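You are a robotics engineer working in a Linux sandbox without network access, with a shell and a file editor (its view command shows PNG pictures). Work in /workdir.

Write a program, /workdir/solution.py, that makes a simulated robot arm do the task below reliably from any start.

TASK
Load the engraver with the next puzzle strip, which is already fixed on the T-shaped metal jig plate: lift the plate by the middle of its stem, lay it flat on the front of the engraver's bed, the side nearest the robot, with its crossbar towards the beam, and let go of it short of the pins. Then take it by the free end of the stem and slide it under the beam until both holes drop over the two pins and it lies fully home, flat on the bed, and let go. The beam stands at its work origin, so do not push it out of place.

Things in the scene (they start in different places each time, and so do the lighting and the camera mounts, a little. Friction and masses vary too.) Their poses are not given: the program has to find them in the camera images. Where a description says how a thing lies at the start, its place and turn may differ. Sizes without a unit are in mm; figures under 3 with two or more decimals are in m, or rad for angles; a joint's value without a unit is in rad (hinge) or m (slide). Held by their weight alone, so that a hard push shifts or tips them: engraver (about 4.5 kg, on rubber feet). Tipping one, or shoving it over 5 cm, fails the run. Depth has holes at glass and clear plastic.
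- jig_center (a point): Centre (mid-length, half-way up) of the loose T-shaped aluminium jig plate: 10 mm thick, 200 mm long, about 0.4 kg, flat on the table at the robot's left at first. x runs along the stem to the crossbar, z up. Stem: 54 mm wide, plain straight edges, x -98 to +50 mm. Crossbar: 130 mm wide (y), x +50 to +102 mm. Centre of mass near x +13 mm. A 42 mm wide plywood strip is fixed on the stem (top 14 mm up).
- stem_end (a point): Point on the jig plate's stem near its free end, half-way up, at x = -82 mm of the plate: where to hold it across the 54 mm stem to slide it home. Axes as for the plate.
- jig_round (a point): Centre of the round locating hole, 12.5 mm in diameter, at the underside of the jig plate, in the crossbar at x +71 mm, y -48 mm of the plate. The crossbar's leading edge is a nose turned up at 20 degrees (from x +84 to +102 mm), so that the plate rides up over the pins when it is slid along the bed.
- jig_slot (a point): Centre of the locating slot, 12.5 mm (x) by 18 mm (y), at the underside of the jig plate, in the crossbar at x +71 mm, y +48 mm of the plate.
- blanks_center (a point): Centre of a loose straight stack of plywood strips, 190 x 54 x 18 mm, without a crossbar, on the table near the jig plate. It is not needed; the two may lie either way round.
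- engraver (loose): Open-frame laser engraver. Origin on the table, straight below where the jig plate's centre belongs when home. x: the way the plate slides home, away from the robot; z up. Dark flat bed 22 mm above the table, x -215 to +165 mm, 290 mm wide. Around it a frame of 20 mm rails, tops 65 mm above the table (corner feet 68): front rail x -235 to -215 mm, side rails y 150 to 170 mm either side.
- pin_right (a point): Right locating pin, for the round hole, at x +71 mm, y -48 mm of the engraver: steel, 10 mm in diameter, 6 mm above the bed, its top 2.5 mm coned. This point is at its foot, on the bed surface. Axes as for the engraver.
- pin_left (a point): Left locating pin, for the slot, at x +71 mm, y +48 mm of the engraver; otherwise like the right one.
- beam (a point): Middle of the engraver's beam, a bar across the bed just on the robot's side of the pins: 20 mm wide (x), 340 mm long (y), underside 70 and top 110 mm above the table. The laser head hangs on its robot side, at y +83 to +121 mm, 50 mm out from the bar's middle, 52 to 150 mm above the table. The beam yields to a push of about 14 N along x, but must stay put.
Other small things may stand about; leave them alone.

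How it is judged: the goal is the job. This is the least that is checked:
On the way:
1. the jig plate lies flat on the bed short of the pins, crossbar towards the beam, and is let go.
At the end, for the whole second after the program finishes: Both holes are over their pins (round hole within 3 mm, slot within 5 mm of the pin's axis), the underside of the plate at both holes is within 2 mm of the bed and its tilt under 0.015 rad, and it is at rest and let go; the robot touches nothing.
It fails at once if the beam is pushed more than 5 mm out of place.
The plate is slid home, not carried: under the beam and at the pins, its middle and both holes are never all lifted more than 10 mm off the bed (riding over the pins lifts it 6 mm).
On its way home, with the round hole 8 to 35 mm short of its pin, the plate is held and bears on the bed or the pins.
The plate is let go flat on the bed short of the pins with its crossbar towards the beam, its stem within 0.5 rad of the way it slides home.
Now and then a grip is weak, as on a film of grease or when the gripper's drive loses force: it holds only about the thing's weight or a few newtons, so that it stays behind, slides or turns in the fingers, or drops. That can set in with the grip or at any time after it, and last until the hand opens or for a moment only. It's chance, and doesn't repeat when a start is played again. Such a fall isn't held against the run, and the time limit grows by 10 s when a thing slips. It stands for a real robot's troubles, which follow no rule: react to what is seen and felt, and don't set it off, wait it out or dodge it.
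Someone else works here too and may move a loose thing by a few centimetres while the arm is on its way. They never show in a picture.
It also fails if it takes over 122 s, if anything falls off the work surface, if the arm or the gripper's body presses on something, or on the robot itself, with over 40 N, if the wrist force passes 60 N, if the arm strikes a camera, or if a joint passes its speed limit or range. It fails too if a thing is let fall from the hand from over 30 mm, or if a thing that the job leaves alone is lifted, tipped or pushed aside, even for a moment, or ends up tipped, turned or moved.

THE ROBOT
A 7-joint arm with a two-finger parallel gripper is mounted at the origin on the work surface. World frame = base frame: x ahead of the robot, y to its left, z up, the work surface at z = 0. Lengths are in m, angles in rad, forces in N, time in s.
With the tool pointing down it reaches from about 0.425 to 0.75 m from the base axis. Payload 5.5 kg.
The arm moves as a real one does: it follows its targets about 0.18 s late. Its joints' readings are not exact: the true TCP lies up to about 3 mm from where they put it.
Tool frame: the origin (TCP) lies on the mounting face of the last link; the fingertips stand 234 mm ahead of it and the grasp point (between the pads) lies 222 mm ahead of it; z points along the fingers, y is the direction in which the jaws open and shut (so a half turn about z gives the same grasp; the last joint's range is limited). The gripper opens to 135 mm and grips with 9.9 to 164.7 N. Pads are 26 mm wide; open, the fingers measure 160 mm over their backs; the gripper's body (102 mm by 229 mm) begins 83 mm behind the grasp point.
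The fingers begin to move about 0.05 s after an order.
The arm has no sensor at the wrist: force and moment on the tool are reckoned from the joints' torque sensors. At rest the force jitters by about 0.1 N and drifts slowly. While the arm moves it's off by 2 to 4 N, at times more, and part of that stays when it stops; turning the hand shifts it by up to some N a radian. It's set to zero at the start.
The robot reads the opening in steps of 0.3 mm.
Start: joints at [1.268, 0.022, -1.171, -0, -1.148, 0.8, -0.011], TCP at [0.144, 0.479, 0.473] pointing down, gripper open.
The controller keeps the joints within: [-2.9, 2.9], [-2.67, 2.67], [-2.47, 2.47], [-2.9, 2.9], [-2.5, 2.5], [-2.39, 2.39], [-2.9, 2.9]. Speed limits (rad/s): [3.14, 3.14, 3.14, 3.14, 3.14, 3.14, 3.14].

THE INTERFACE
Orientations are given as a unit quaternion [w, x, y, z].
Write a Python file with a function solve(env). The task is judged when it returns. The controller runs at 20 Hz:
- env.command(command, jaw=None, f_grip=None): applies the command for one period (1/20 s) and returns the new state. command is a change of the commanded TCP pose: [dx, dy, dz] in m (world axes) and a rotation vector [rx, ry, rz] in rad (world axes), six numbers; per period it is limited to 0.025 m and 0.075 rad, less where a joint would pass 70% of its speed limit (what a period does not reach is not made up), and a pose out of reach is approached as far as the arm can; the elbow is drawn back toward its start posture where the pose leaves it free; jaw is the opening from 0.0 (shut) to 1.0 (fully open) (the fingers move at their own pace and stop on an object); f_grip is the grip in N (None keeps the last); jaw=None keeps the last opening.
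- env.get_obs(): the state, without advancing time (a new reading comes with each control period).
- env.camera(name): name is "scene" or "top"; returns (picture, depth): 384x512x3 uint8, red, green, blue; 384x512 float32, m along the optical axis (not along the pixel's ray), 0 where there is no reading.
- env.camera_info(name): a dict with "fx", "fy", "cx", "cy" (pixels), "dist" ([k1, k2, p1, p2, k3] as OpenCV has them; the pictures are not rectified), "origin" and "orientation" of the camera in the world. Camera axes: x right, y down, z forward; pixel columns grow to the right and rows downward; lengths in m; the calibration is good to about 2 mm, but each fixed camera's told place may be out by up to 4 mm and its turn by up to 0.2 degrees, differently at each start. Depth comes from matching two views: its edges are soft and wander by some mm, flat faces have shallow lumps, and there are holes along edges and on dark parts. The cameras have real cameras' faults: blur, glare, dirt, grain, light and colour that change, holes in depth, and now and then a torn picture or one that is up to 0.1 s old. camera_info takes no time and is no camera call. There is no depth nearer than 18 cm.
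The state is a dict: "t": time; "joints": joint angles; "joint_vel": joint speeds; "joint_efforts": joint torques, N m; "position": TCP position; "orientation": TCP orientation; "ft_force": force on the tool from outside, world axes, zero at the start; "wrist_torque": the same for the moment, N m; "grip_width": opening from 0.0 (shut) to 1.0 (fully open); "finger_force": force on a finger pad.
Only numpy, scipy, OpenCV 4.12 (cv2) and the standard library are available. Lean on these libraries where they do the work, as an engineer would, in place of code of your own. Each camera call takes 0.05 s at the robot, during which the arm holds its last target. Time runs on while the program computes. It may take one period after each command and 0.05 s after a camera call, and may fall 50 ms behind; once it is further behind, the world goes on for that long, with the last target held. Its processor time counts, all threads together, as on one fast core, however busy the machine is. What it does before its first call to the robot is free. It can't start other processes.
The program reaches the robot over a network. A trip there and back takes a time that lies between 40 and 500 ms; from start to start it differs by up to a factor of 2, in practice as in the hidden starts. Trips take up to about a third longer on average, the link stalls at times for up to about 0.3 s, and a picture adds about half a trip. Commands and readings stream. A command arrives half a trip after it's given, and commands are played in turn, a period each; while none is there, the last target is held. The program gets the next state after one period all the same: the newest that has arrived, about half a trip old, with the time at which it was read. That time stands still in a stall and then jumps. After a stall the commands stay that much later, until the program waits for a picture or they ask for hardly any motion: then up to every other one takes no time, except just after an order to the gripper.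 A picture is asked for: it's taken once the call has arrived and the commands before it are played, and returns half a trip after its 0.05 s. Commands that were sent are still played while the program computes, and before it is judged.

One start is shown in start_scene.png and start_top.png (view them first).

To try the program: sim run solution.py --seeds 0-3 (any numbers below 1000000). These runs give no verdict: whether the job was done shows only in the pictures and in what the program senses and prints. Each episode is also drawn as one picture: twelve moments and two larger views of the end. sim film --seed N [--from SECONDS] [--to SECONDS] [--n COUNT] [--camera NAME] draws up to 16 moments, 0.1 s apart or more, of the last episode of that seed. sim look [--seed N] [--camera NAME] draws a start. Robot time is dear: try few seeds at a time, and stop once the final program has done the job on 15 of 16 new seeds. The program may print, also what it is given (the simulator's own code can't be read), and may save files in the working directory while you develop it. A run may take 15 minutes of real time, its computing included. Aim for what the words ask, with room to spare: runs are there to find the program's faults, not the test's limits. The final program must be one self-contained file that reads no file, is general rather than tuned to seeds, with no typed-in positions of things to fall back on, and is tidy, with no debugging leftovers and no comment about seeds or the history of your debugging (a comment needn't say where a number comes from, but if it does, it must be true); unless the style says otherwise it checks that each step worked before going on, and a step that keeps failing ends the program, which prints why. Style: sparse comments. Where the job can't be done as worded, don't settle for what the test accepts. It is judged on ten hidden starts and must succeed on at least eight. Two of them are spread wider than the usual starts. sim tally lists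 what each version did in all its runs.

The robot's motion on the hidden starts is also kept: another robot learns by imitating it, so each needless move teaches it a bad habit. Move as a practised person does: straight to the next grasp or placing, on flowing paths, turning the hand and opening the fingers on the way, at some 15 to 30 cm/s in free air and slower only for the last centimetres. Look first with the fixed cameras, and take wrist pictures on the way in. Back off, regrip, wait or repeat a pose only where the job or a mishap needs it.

View /workdir/start_scene.png

View /workdir/start_top.png

```bash
cd /workdir; ls -la; sim --help; sim run --help; sim look --help; sim film --help; nproc; python3 -c "import numpy,scipy,cv2;print(numpy.__version__,scipy.__version__)"; python3 -c "import matplotlib"
```

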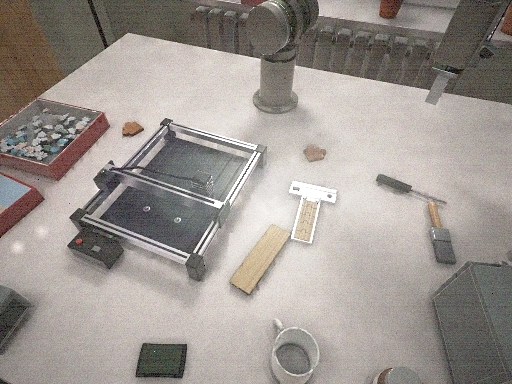

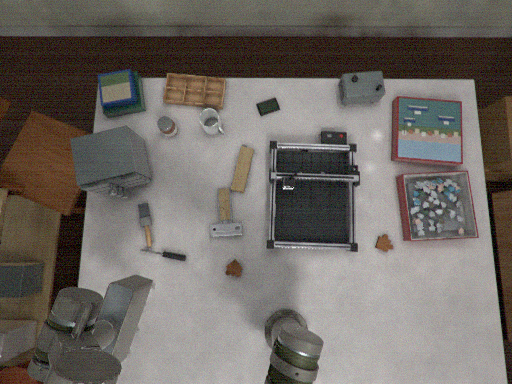

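```text
total 828
drwxr-xr-x  3 agent agent   4096 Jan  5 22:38 .
drwxr-xr-x 23 root  root    4096 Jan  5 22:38 ..
drwxr-xr-x  2 agent agent   4096 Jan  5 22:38 pics
-rw-r--r--  1 agent agent 411201 Jan  1  1970 start_scene.png
-rw-r--r--  1 agent agent 419804 Jan  1  1970 start_top.png
usage: sim [-h] {run,look,film,tally} ...

positional arguments:
  {run,look,film,tally}

options:
  -h, --help            show this help message and exit
usage: sim run [-h] [--seeds SEEDS] [--film] program

positional arguments:
  program

options:
  -h, --help     show this help message and exit
  --seeds SEEDS
  --film
usage: sim look [-h] [--seed SEED] [--camera CAMERA]

options:
  -h, --help       show this help message and exit
  --seed SEED
  --camera CAMERA
usage: sim film [-h] [--seed SEED] [--from START] [--to STOP] [--n N]
                [--camera CAMERA]

options:
  -h, --help       show this help message and exit
  --seed SEED
  --from START
  --to STOP
  --n N
  --camera CAMERA
4
2.3.5 1.16.1
Traceback (most recent call last):
  File "<string>", line 1, in <module>
    import matplotlib
ModuleNotFoundError: No module named 'matplotlib'
```

```bash
cd /workdir; mkdir -p data; cat > cap.py <<'E'
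import numpy as np, pickle, time, os
def solve(env):
    D={'obs':env.get_obs()}
    for c in ('scene','top'):
        D[c+'_info']=env.camera_info(c); D[c]=[]
    for i in range(3):
        for c in ('scene','top'):
            D[c].append(env.camera(c)); print(c,env.get_obs()['t'])
    n=len(os.listdir('/workdir/data'))
    key='%.5f'%abs(D['scene_info']['origin'][0])
    pickle.dump(D,open('/workdir/data/%s.pkl'%key,'wb'))
    print(key,D['obs'],D['scene_info'],D['top_info'])
E
time sim run cap.py --seeds 0-7; ls data pics; sim tally
```

```text
seed 0: ran (6.42 s)
  peaks (forces smoothed over 0.04 s; joint_speed as a share of its limit): {'wrist_N': 0.03, 'joint_speed': 0.0}
  printed:
    scene 0.5917
    top 1.3917
    scene 2.2
    top 3.0667
    scene 3.9917
    top 4.85
    1.00149 {'t': 0.0, 'joints': array([ 1.26758345e+00,  2.29697474e-02, -1.17153821e+00,  7.96146841e-05,
           -1.14814990e+00,  8.00159459e-01, -1.13687311e-02]), 'joint_vel': array([-0.00173361, -0.00070705, -0.00132751,  0.00010997,  0.00085789,
            0.00248844,  0.00026332]), 'joint_efforts': array([-1.33081940e-02, -4.05927080e+01,  4.72368087e+01, -2.18427970e+00,
            4.08927109e+00, -3.32914243e-02,  1.26937074e-02]), 'position': array([0.14381812, 0.47882277, 0.47198263]), 'orientation': array([-5.17211702e-04, -5.96786778e-01,  8.02399629e-01, -3.29865567e-04]), 'ft_force': array([0., 0., 0.]), 'wrist_torque': array([-0.00229625, -0.0014853 , -0.00345393]), 'finger_force': 0.0, 'grip_width': 1.0009248298313111} {'fx': 320.08000000000004, 'fy': 320.08000000000004, 'cx': 248.14000000000001, 'cy': 198.45999999999998, 'dist': array([0.028, 0.   , 0.   , 0.   , 0.   ]), 'origin': array([1.00149348, 0.30182285, 0.72442332]), 'orientation': array([-0.18027311,  0.52583967,  0.78798024, -0.26472889])} {'fx': 293.08000000000004, 'fy': 293.168, 'cx': 257.48400000000004, 'cy': 186.324, 'dist': array([-0.0326 ,  0.03686, -0.00016, -0.00024, -0.01284]), 'origin': array([0.38926126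, 0.10338268, 1.2101051 ]), 'orientation': array([ 0.04968609, -0.70326422,  0.70732434, -0.05141008])}
seed 1: ran (6.32 s)
  peaks (forces smoothed over 0.04 s; joint_speed as a share of its limit): {'wrist_N': 0.03, 'joint_speed': 0.0}
  printed:
    scene 0.5667
    top 1.4
    scene 2.225
    top 3.1
    scene 3.9583
    top 4.7583
    1.00383 {'t': 0.0, 'joints': array([ 1.26760352e+00,  2.29881399e-02, -1.17156620e+00,  5.96379458e-05,
           -1.14814423e+00,  8.00212544e-01, -1.14083994e-02]), 'joint_vel': array([-1.47950597e-03, -6.17158049e-05,  1.98779904e-03,  1.61324592e-03,
            1.07601767e-03,  1.16942818e-03,  7.61158457e-04]), 'joint_efforts': array([-1.14451887e-02, -4.05788455e+01,  4.72434729e+01, -2.16777791e+00,
            4.10161966e+00, -2.79672419e-02,  1.24766575e-02]), 'position': array([0.14381172, 0.47881631, 0.4719605 ]), 'orientation': array([-5.49704916e-04, -5.96807777e-01,  8.02383974e-01, -3.64932763e-04]), 'ft_force': array([0., 0., 0.]), 'wrist_torque': array([ 0.00340837, -0.0077982 ,  0.00230718]), 'finger_force': 0.0, 'grip_width': 1.0009248298313111} {'fx': 320.08000000000004, 'fy': 320.08000000000004, 'cx': 248.14000000000001, 'cy': 198.45999999999998, 'dist': array([0.028, 0.   , 0.   , 0.   , 0.   ]), 'origin': array([1.00383014, 0.27756842, 0.68952273]), 'orientation': array([-0.19285113,  0.5486078 ,  0.76878626, -0.26609323])} {'fx': 293.08000000000004, 'fy': 293.168, 'cx': 257.48400000000004, 'cy': 186.324, 'dist': array([-0.0326 ,  0.03686, -0.00016, -0.00024, -0.01284]), 'origin': array([0.37333992, 0.11288158, 1.23340482]), 'orientation': array([ 0.05320555, -0.69783998,  0.71227922, -0.05335581])}
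seed 2: ran (4.53 s)
  peaks (forces smoothed over 0.04 s; joint_speed as a share of its limit): {'wrist_N': 0.03, 'joint_speed': 0.0}
  printed:
    scene 0.375
    top 0.9083
    scene 1.4417
    top 2.0083
    scene 2.5
    top 3.075
    1.02084 {'t': 0.0, 'joints': array([ 1.26763053e+00,  2.29888268e-02, -1.17155329e+00,  7.77431721e-05,
           -1.14816606e+00,  8.00228644e-01, -1.13950245e-02]), 'joint_vel': array([ 0.00108731,  0.0006316 ,  0.00115299, -0.00115687,  0.0008615 ,
            0.00028278,  0.00022401]), 'joint_efforts': array([-1.35582794e-02, -4.05915697e+01,  4.72227542e+01, -2.18443090e+00,
            4.09306888e+00, -3.23505942e-02, -2.30080960e-03]), 'position': array([0.14379158, 0.47881494, 0.47196412]), 'orientation': array([-5.65046917e-04, -5.96815917e-01,  8.02377908e-01, -3.65688847e-04]), 'ft_force': array([0., 0., 0.]), 'wrist_torque': array([ 0.00085839,  0.00447826, -0.00243903]), 'finger_force': 0.0, 'grip_width': 1.0009248298313111} {'fx': 320.08000000000004, 'fy': 320.08000000000004, 'cx': 248.14000000000001, 'cy': 198.45999999999998, 'dist': array([0.028, 0.   , 0.   , 0.   , 0.   ]), 'origin': array([1.02084406, 0.30775534, 0.71125435]), 'orientation': array([-0.17640539,  0.52455521,  0.78488162, -0.27871815])} {'fx': 293.08000000000004, 'fy': 293.168, 'cx': 257.48400000000004, 'cy': 186.324, 'dist': array([-0.0326 ,  0.03686, -0.00016, -0.00024, -0.01284]), 'origin': array([0.38285341, 0.13031255, 1.2380494 ]), 'orientation': array([-0.04197314,  0.71022915, -0.70008455,  0.06078189])}
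seed 3: ran (6.06 s)
  peaks (forces smoothed over 0.04 s; joint_speed as a share of its limit): {'wrist_N': 0.03, 'joint_speed': 0.0}
  printed:
    scene 0.5417
    top 1.3333
    scene 2.1
    top 2.8917
    scene 3.7167
    top 4.5083
    1.02002 {'t': 0.0, 'joints': array([ 1.26761107e+00,  2.29852157e-02, -1.17157334e+00,  7.54624439e-05,
           -1.14811722e+00,  8.00201969e-01, -1.13886961e-02]), 'joint_vel': array([ 1.80258783e-04,  9.74557620e-04, -2.31300551e-04, -7.52275616e-04,
            1.96266001e-05, -1.20688655e-03, -2.59880902e-06]), 'joint_efforts': array([ 5.15801061e-04, -4.05856499e+01,  4.72299917e+01, -2.19709090e+00,
            4.09270848e+00, -2.43044344e-02,  1.53698266e-02]), 'position': array([0.14380608, 0.47882645, 0.47196085]), 'orientation': array([-5.40521619e-04, -5.96805243e-01,  8.02385872e-01, -3.49182118e-04]), 'ft_force': array([0., 0., 0.]), 'wrist_torque': array([-0.00226842, -0.00315352, -0.00482227]), 'finger_force': 0.0, 'grip_width': 1.0009248298313111} {'fx': 320.08000000000004, 'fy': 320.08000000000004, 'cx': 248.14000000000001, 'cy': 198.45999999999998, 'dist': array([0.028, 0.   , 0.   , 0.   , 0.   ]), 'origin': array([1.02001576, 0.29047589, 0.71330562]), 'orientation': array([-0.18092593,  0.53265639,  0.78136422, -0.27020907])} {'fx': 293.08000000000004, 'fy': 293.168, 'cx': 257.48400000000004, 'cy': 186.324, 'dist': array([-0.0326 ,  0.03686, -0.00016, -0.00024, -0.01284]), 'origin': array([0.39716734, 0.11418927, 1.23715964]), 'orientation': array([-0.04485515,  0.713856  , -0.6978295 ,  0.03783676])}
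seed 4: ran (5.18 s)
  peaks (forces smoothed over 0.04 s; joint_speed as a share of its limit): {'wrist_N': 0.03, 'joint_speed': 0.0}
  printed:
    scene 0.4167
    top 1.0833
    scene 1.75
    top 2.3833
    scene 3.0417
    top 3.6917
    1.01690 {'t': 0.0, 'joints': array([ 1.26760825e+00,  2.29889848e-02, -1.17155896e+00,  9.15547059e-05,
           -1.14814004e+00,  8.00200601e-01, -1.14322475e-02]), 'joint_vel': array([-4.98333600e-04, -7.59045107e-04, -6.86136375e-04,  5.19790953e-04,
            6.86085178e-04, -4.97668902e-04, -7.10427650e-06]), 'joint_efforts': array([-8.58347007e-03, -4.06027887e+01,  4.72249259e+01, -2.18188868e+00,
            4.08640224e+00, -1.41008567e-02, -5.65900553e-03]), 'position': array([0.14380188, 0.47882411, 0.47196359]), 'orientation': array([-5.49314402e-04, -5.96823959e-01,  8.02371947e-01, -3.46303265e-04]), 'ft_force': array([0., 0., 0.]), 'wrist_torque': array([ 0.00895697, -0.00643327,  0.00961876]), 'finger_force': 0.0, 'grip_width': 1.0009248298313111} {'fx': 320.08000000000004, 'fy': 320.08000000000004, 'cx': 248.14000000000001, 'cy': 198.45999999999998, 'dist': array([0.028, 0.   , 0.   , 0.   , 0.   ]), 'origin': array([1.01689827, 0.31607324, 0.71167119]), 'orientation': array([-0.19140594,  0.53800796,  0.77150023, -0.28053269])} {'fx': 293.08000000000004, 'fy': 293.168, 'cx': 257.48400000000004, 'cy': 186.324, 'dist': array([-0.0326 ,  0.03686, -0.00016, -0.00024, -0.01284]), 'origin': array([0.37547791, 0.10084462, 1.23534907]), 'orientation': array([-0.06086655,  0.70960903, -0.70025579,  0.04890929])}
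seed 5: ran (4.56 s)
  peaks (forces smoothed over 0.04 s; joint_speed as a share of its limit): {'wrist_N': 0.03, 'joint_speed': 0.0}
  printed:
    scene 0.375
    top 0.9
    scene 1.4333
    top 1.9833
    scene 2.5417
    top 3.0917
    1.00698 {'t': 0.0, 'joints': array([ 1.26761258e+00,  2.29677045e-02, -1.17156418e+00,  4.48572026e-05,
           -1.14813623e+00,  8.00175383e-01, -1.14383260e-02]), 'joint_vel': array([-8.48231964e-04, -1.52773059e-03,  6.40040854e-04,  8.28794169e-05,
            7.85580056e-04, -2.34121555e-03, -1.01459636e-03]), 'joint_efforts': array([-2.80144389e-03, -4.06061557e+01,  4.72376311e+01, -2.20347174e+00,
            4.08390072e+00, -3.57933308e-02,  1.83507959e-02]), 'position': array([0.14381305, 0.47882123, 0.4719727 ]), 'orientation': array([-5.18315014e-04, -5.96821249e-01,  8.02373981e-01, -3.50621529e-04]), 'ft_force': array([0., 0., 0.]), 'wrist_torque': array([-0.00075697,  0.00202616,  0.00324796]), 'finger_force': 0.0, 'grip_width': 1.0009248298313111} {'fx': 320.08000000000004, 'fy': 320.08000000000004, 'cx': 248.14000000000001, 'cy': 198.45999999999998, 'dist': array([0.028, 0.   , 0.   , 0.   , 0.   ]), 'origin': array([1.00697899, 0.2876354 , 0.7126374 ]), 'orientation': array([-0.18277655,  0.52017864,  0.79088985, -0.26551865])} {'fx': 293.08000000000004, 'fy': 293.168, 'cx': 257.48400000000004, 'cy': 186.324, 'dist': array([-0.0326 ,  0.03686, -0.00016, -0.00024, -0.01284]), 'origin': array([0.38407106, 0.12477877, 1.22344828]), 'orientation': array([ 0.0423526 , -0.70060827,  0.71017629, -0.0548082 ])}
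seed 6: ran (6.22 s)
  peaks (forces smoothed over 0.04 s; joint_speed as a share of its limit): {'wrist_N': 0.03, 'joint_speed': 0.0}
  printed:
    scene 0.55
    top 1.4167
    scene 2.2583
    top 3.0667
    scene 3.875
    top 4.65
    1.00297 {'t': 0.0, 'joints': array([ 1.26758165e+00,  2.29644082e-02, -1.17156490e+00,  6.68525602e-05,
           -1.14817273e+00,  8.00225180e-01, -1.14036021e-02]), 'joint_vel': array([ 0.00011864, -0.00089508, -0.0004429 ,  0.00064832,  0.0003733 ,
           -0.00060383,  0.00015746]), 'joint_efforts': array([ 3.17262755e-03, -4.05795638e+01,  4.72374003e+01, -2.18179289e+00,
            4.07777522e+00, -2.52448465e-02,  2.79810993e-03]), 'position': array([0.14381583, 0.4787999 , 0.47197011]), 'orientation': array([-5.58197398e-04, -5.96798140e-01,  8.02391135e-01, -3.66948267e-04]), 'ft_force': array([0., 0., 0.]), 'wrist_torque': array([0.00394056, 0.00143401, 0.00182766]), 'finger_force': 0.0, 'grip_width': 1.0009248298313111} {'fx': 320.08000000000004, 'fy': 320.08000000000004, 'cx': 248.14000000000001, 'cy': 198.45999999999998, 'dist': array([0.028, 0.   , 0.   , 0.   , 0.   ]), 'origin': array([1.00296577, 0.29260975, 0.71771772]), 'orientation': array([-0.18408376,  0.54112638,  0.77753391, -0.26217631])} {'fx': 293.08000000000004, 'fy': 293.168, 'cx': 257.48400000000004, 'cy': 186.324, 'dist': array([-0.0326 ,  0.03686, -0.00016, -0.00024, -0.01284]), 'origin': array([0.4118297 , 0.09832804, 1.22435677]), 'orientation': array([-0.04470416,  0.70910465, -0.70229506,  0.04420171])}
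seed 7: ran (6.11 s)
  peaks (forces smoothed over 0.04 s; joint_speed as a share of its limit): {'wrist_N': 0.03, 'joint_speed': 0.0}
  printed:
    scene 0.55
    top 1.3
    scene 2.125
    top 2.95
    scene 3.75
    top 4.5417
    0.99436 {'t': 0.0, 'joints': array([ 1.26758900e+00,  2.29896693e-02, -1.17156918e+00,  3.71501196e-05,
           -1.14813988e+00,  8.00181883e-01, -1.14046570e-02]), 'joint_vel': array([ 8.27438080e-05,  1.65146692e-04,  1.53763770e-03, -8.85916150e-04,
            6.59966700e-04,  5.30241300e-04, -6.57830329e-04]), 'joint_efforts': array([ 1.51363405e-02, -4.06011821e+01,  4.72143447e+01, -2.16896458e+00,
            4.08538299e+00, -4.81950559e-02,  1.37125739e-02]), 'position': array([0.14382691, 0.47881851, 0.47195901]), 'orientation': array([-5.31223894e-04, -5.96797136e-01,  8.02391901e-01, -3.64427942e-04]), 'ft_force': array([0., 0., 0.]), 'wrist_torque': array([-0.00481014,  0.00322128,  0.00872665]), 'finger_force': 0.0, 'grip_width': 1.0009248298313111} {'fx': 320.08000000000004, 'fy': 320.08000000000004, 'cx': 248.14000000000001, 'cy': 198.45999999999998, 'dist': array([0.028, 0.   , 0.   , 0.   , 0.   ]), 'origin': array([0.99435539, 0.28472024, 0.68780113]), 'orientation': array([-0.17825269,  0.53661092,  0.7779833 , -0.27389174])} {'fx': 293.08000000000004, 'fy': 293.168, 'cx': 257.48400000000004, 'cy': 186.324, 'dist': array([-0.0326 ,  0.03686, -0.00016, -0.00024, -0.01284]), 'origin': array([0.37293802, 0.10508342, 1.21564611]), 'orientation': array([-0.06000137,  0.71434271, -0.69547067,  0.04934442])}
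8 run
data:
0.99436.pkl
1.00149.pkl
1.00297.pkl
1.00383.pkl
1.00698.pkl
1.01690.pkl
1.02002.pkl
1.02084.pkl

pics:
version 1, cap.py: 8 runs, on seeds 0-7; peak wrist force 0 N, highest fall 0 mm, largest shift of a thing to be left alone 0 mm
The program as it stands hasn't run.

real	0m19.775s
user	0m0.035s
sys	0m0.005s
```

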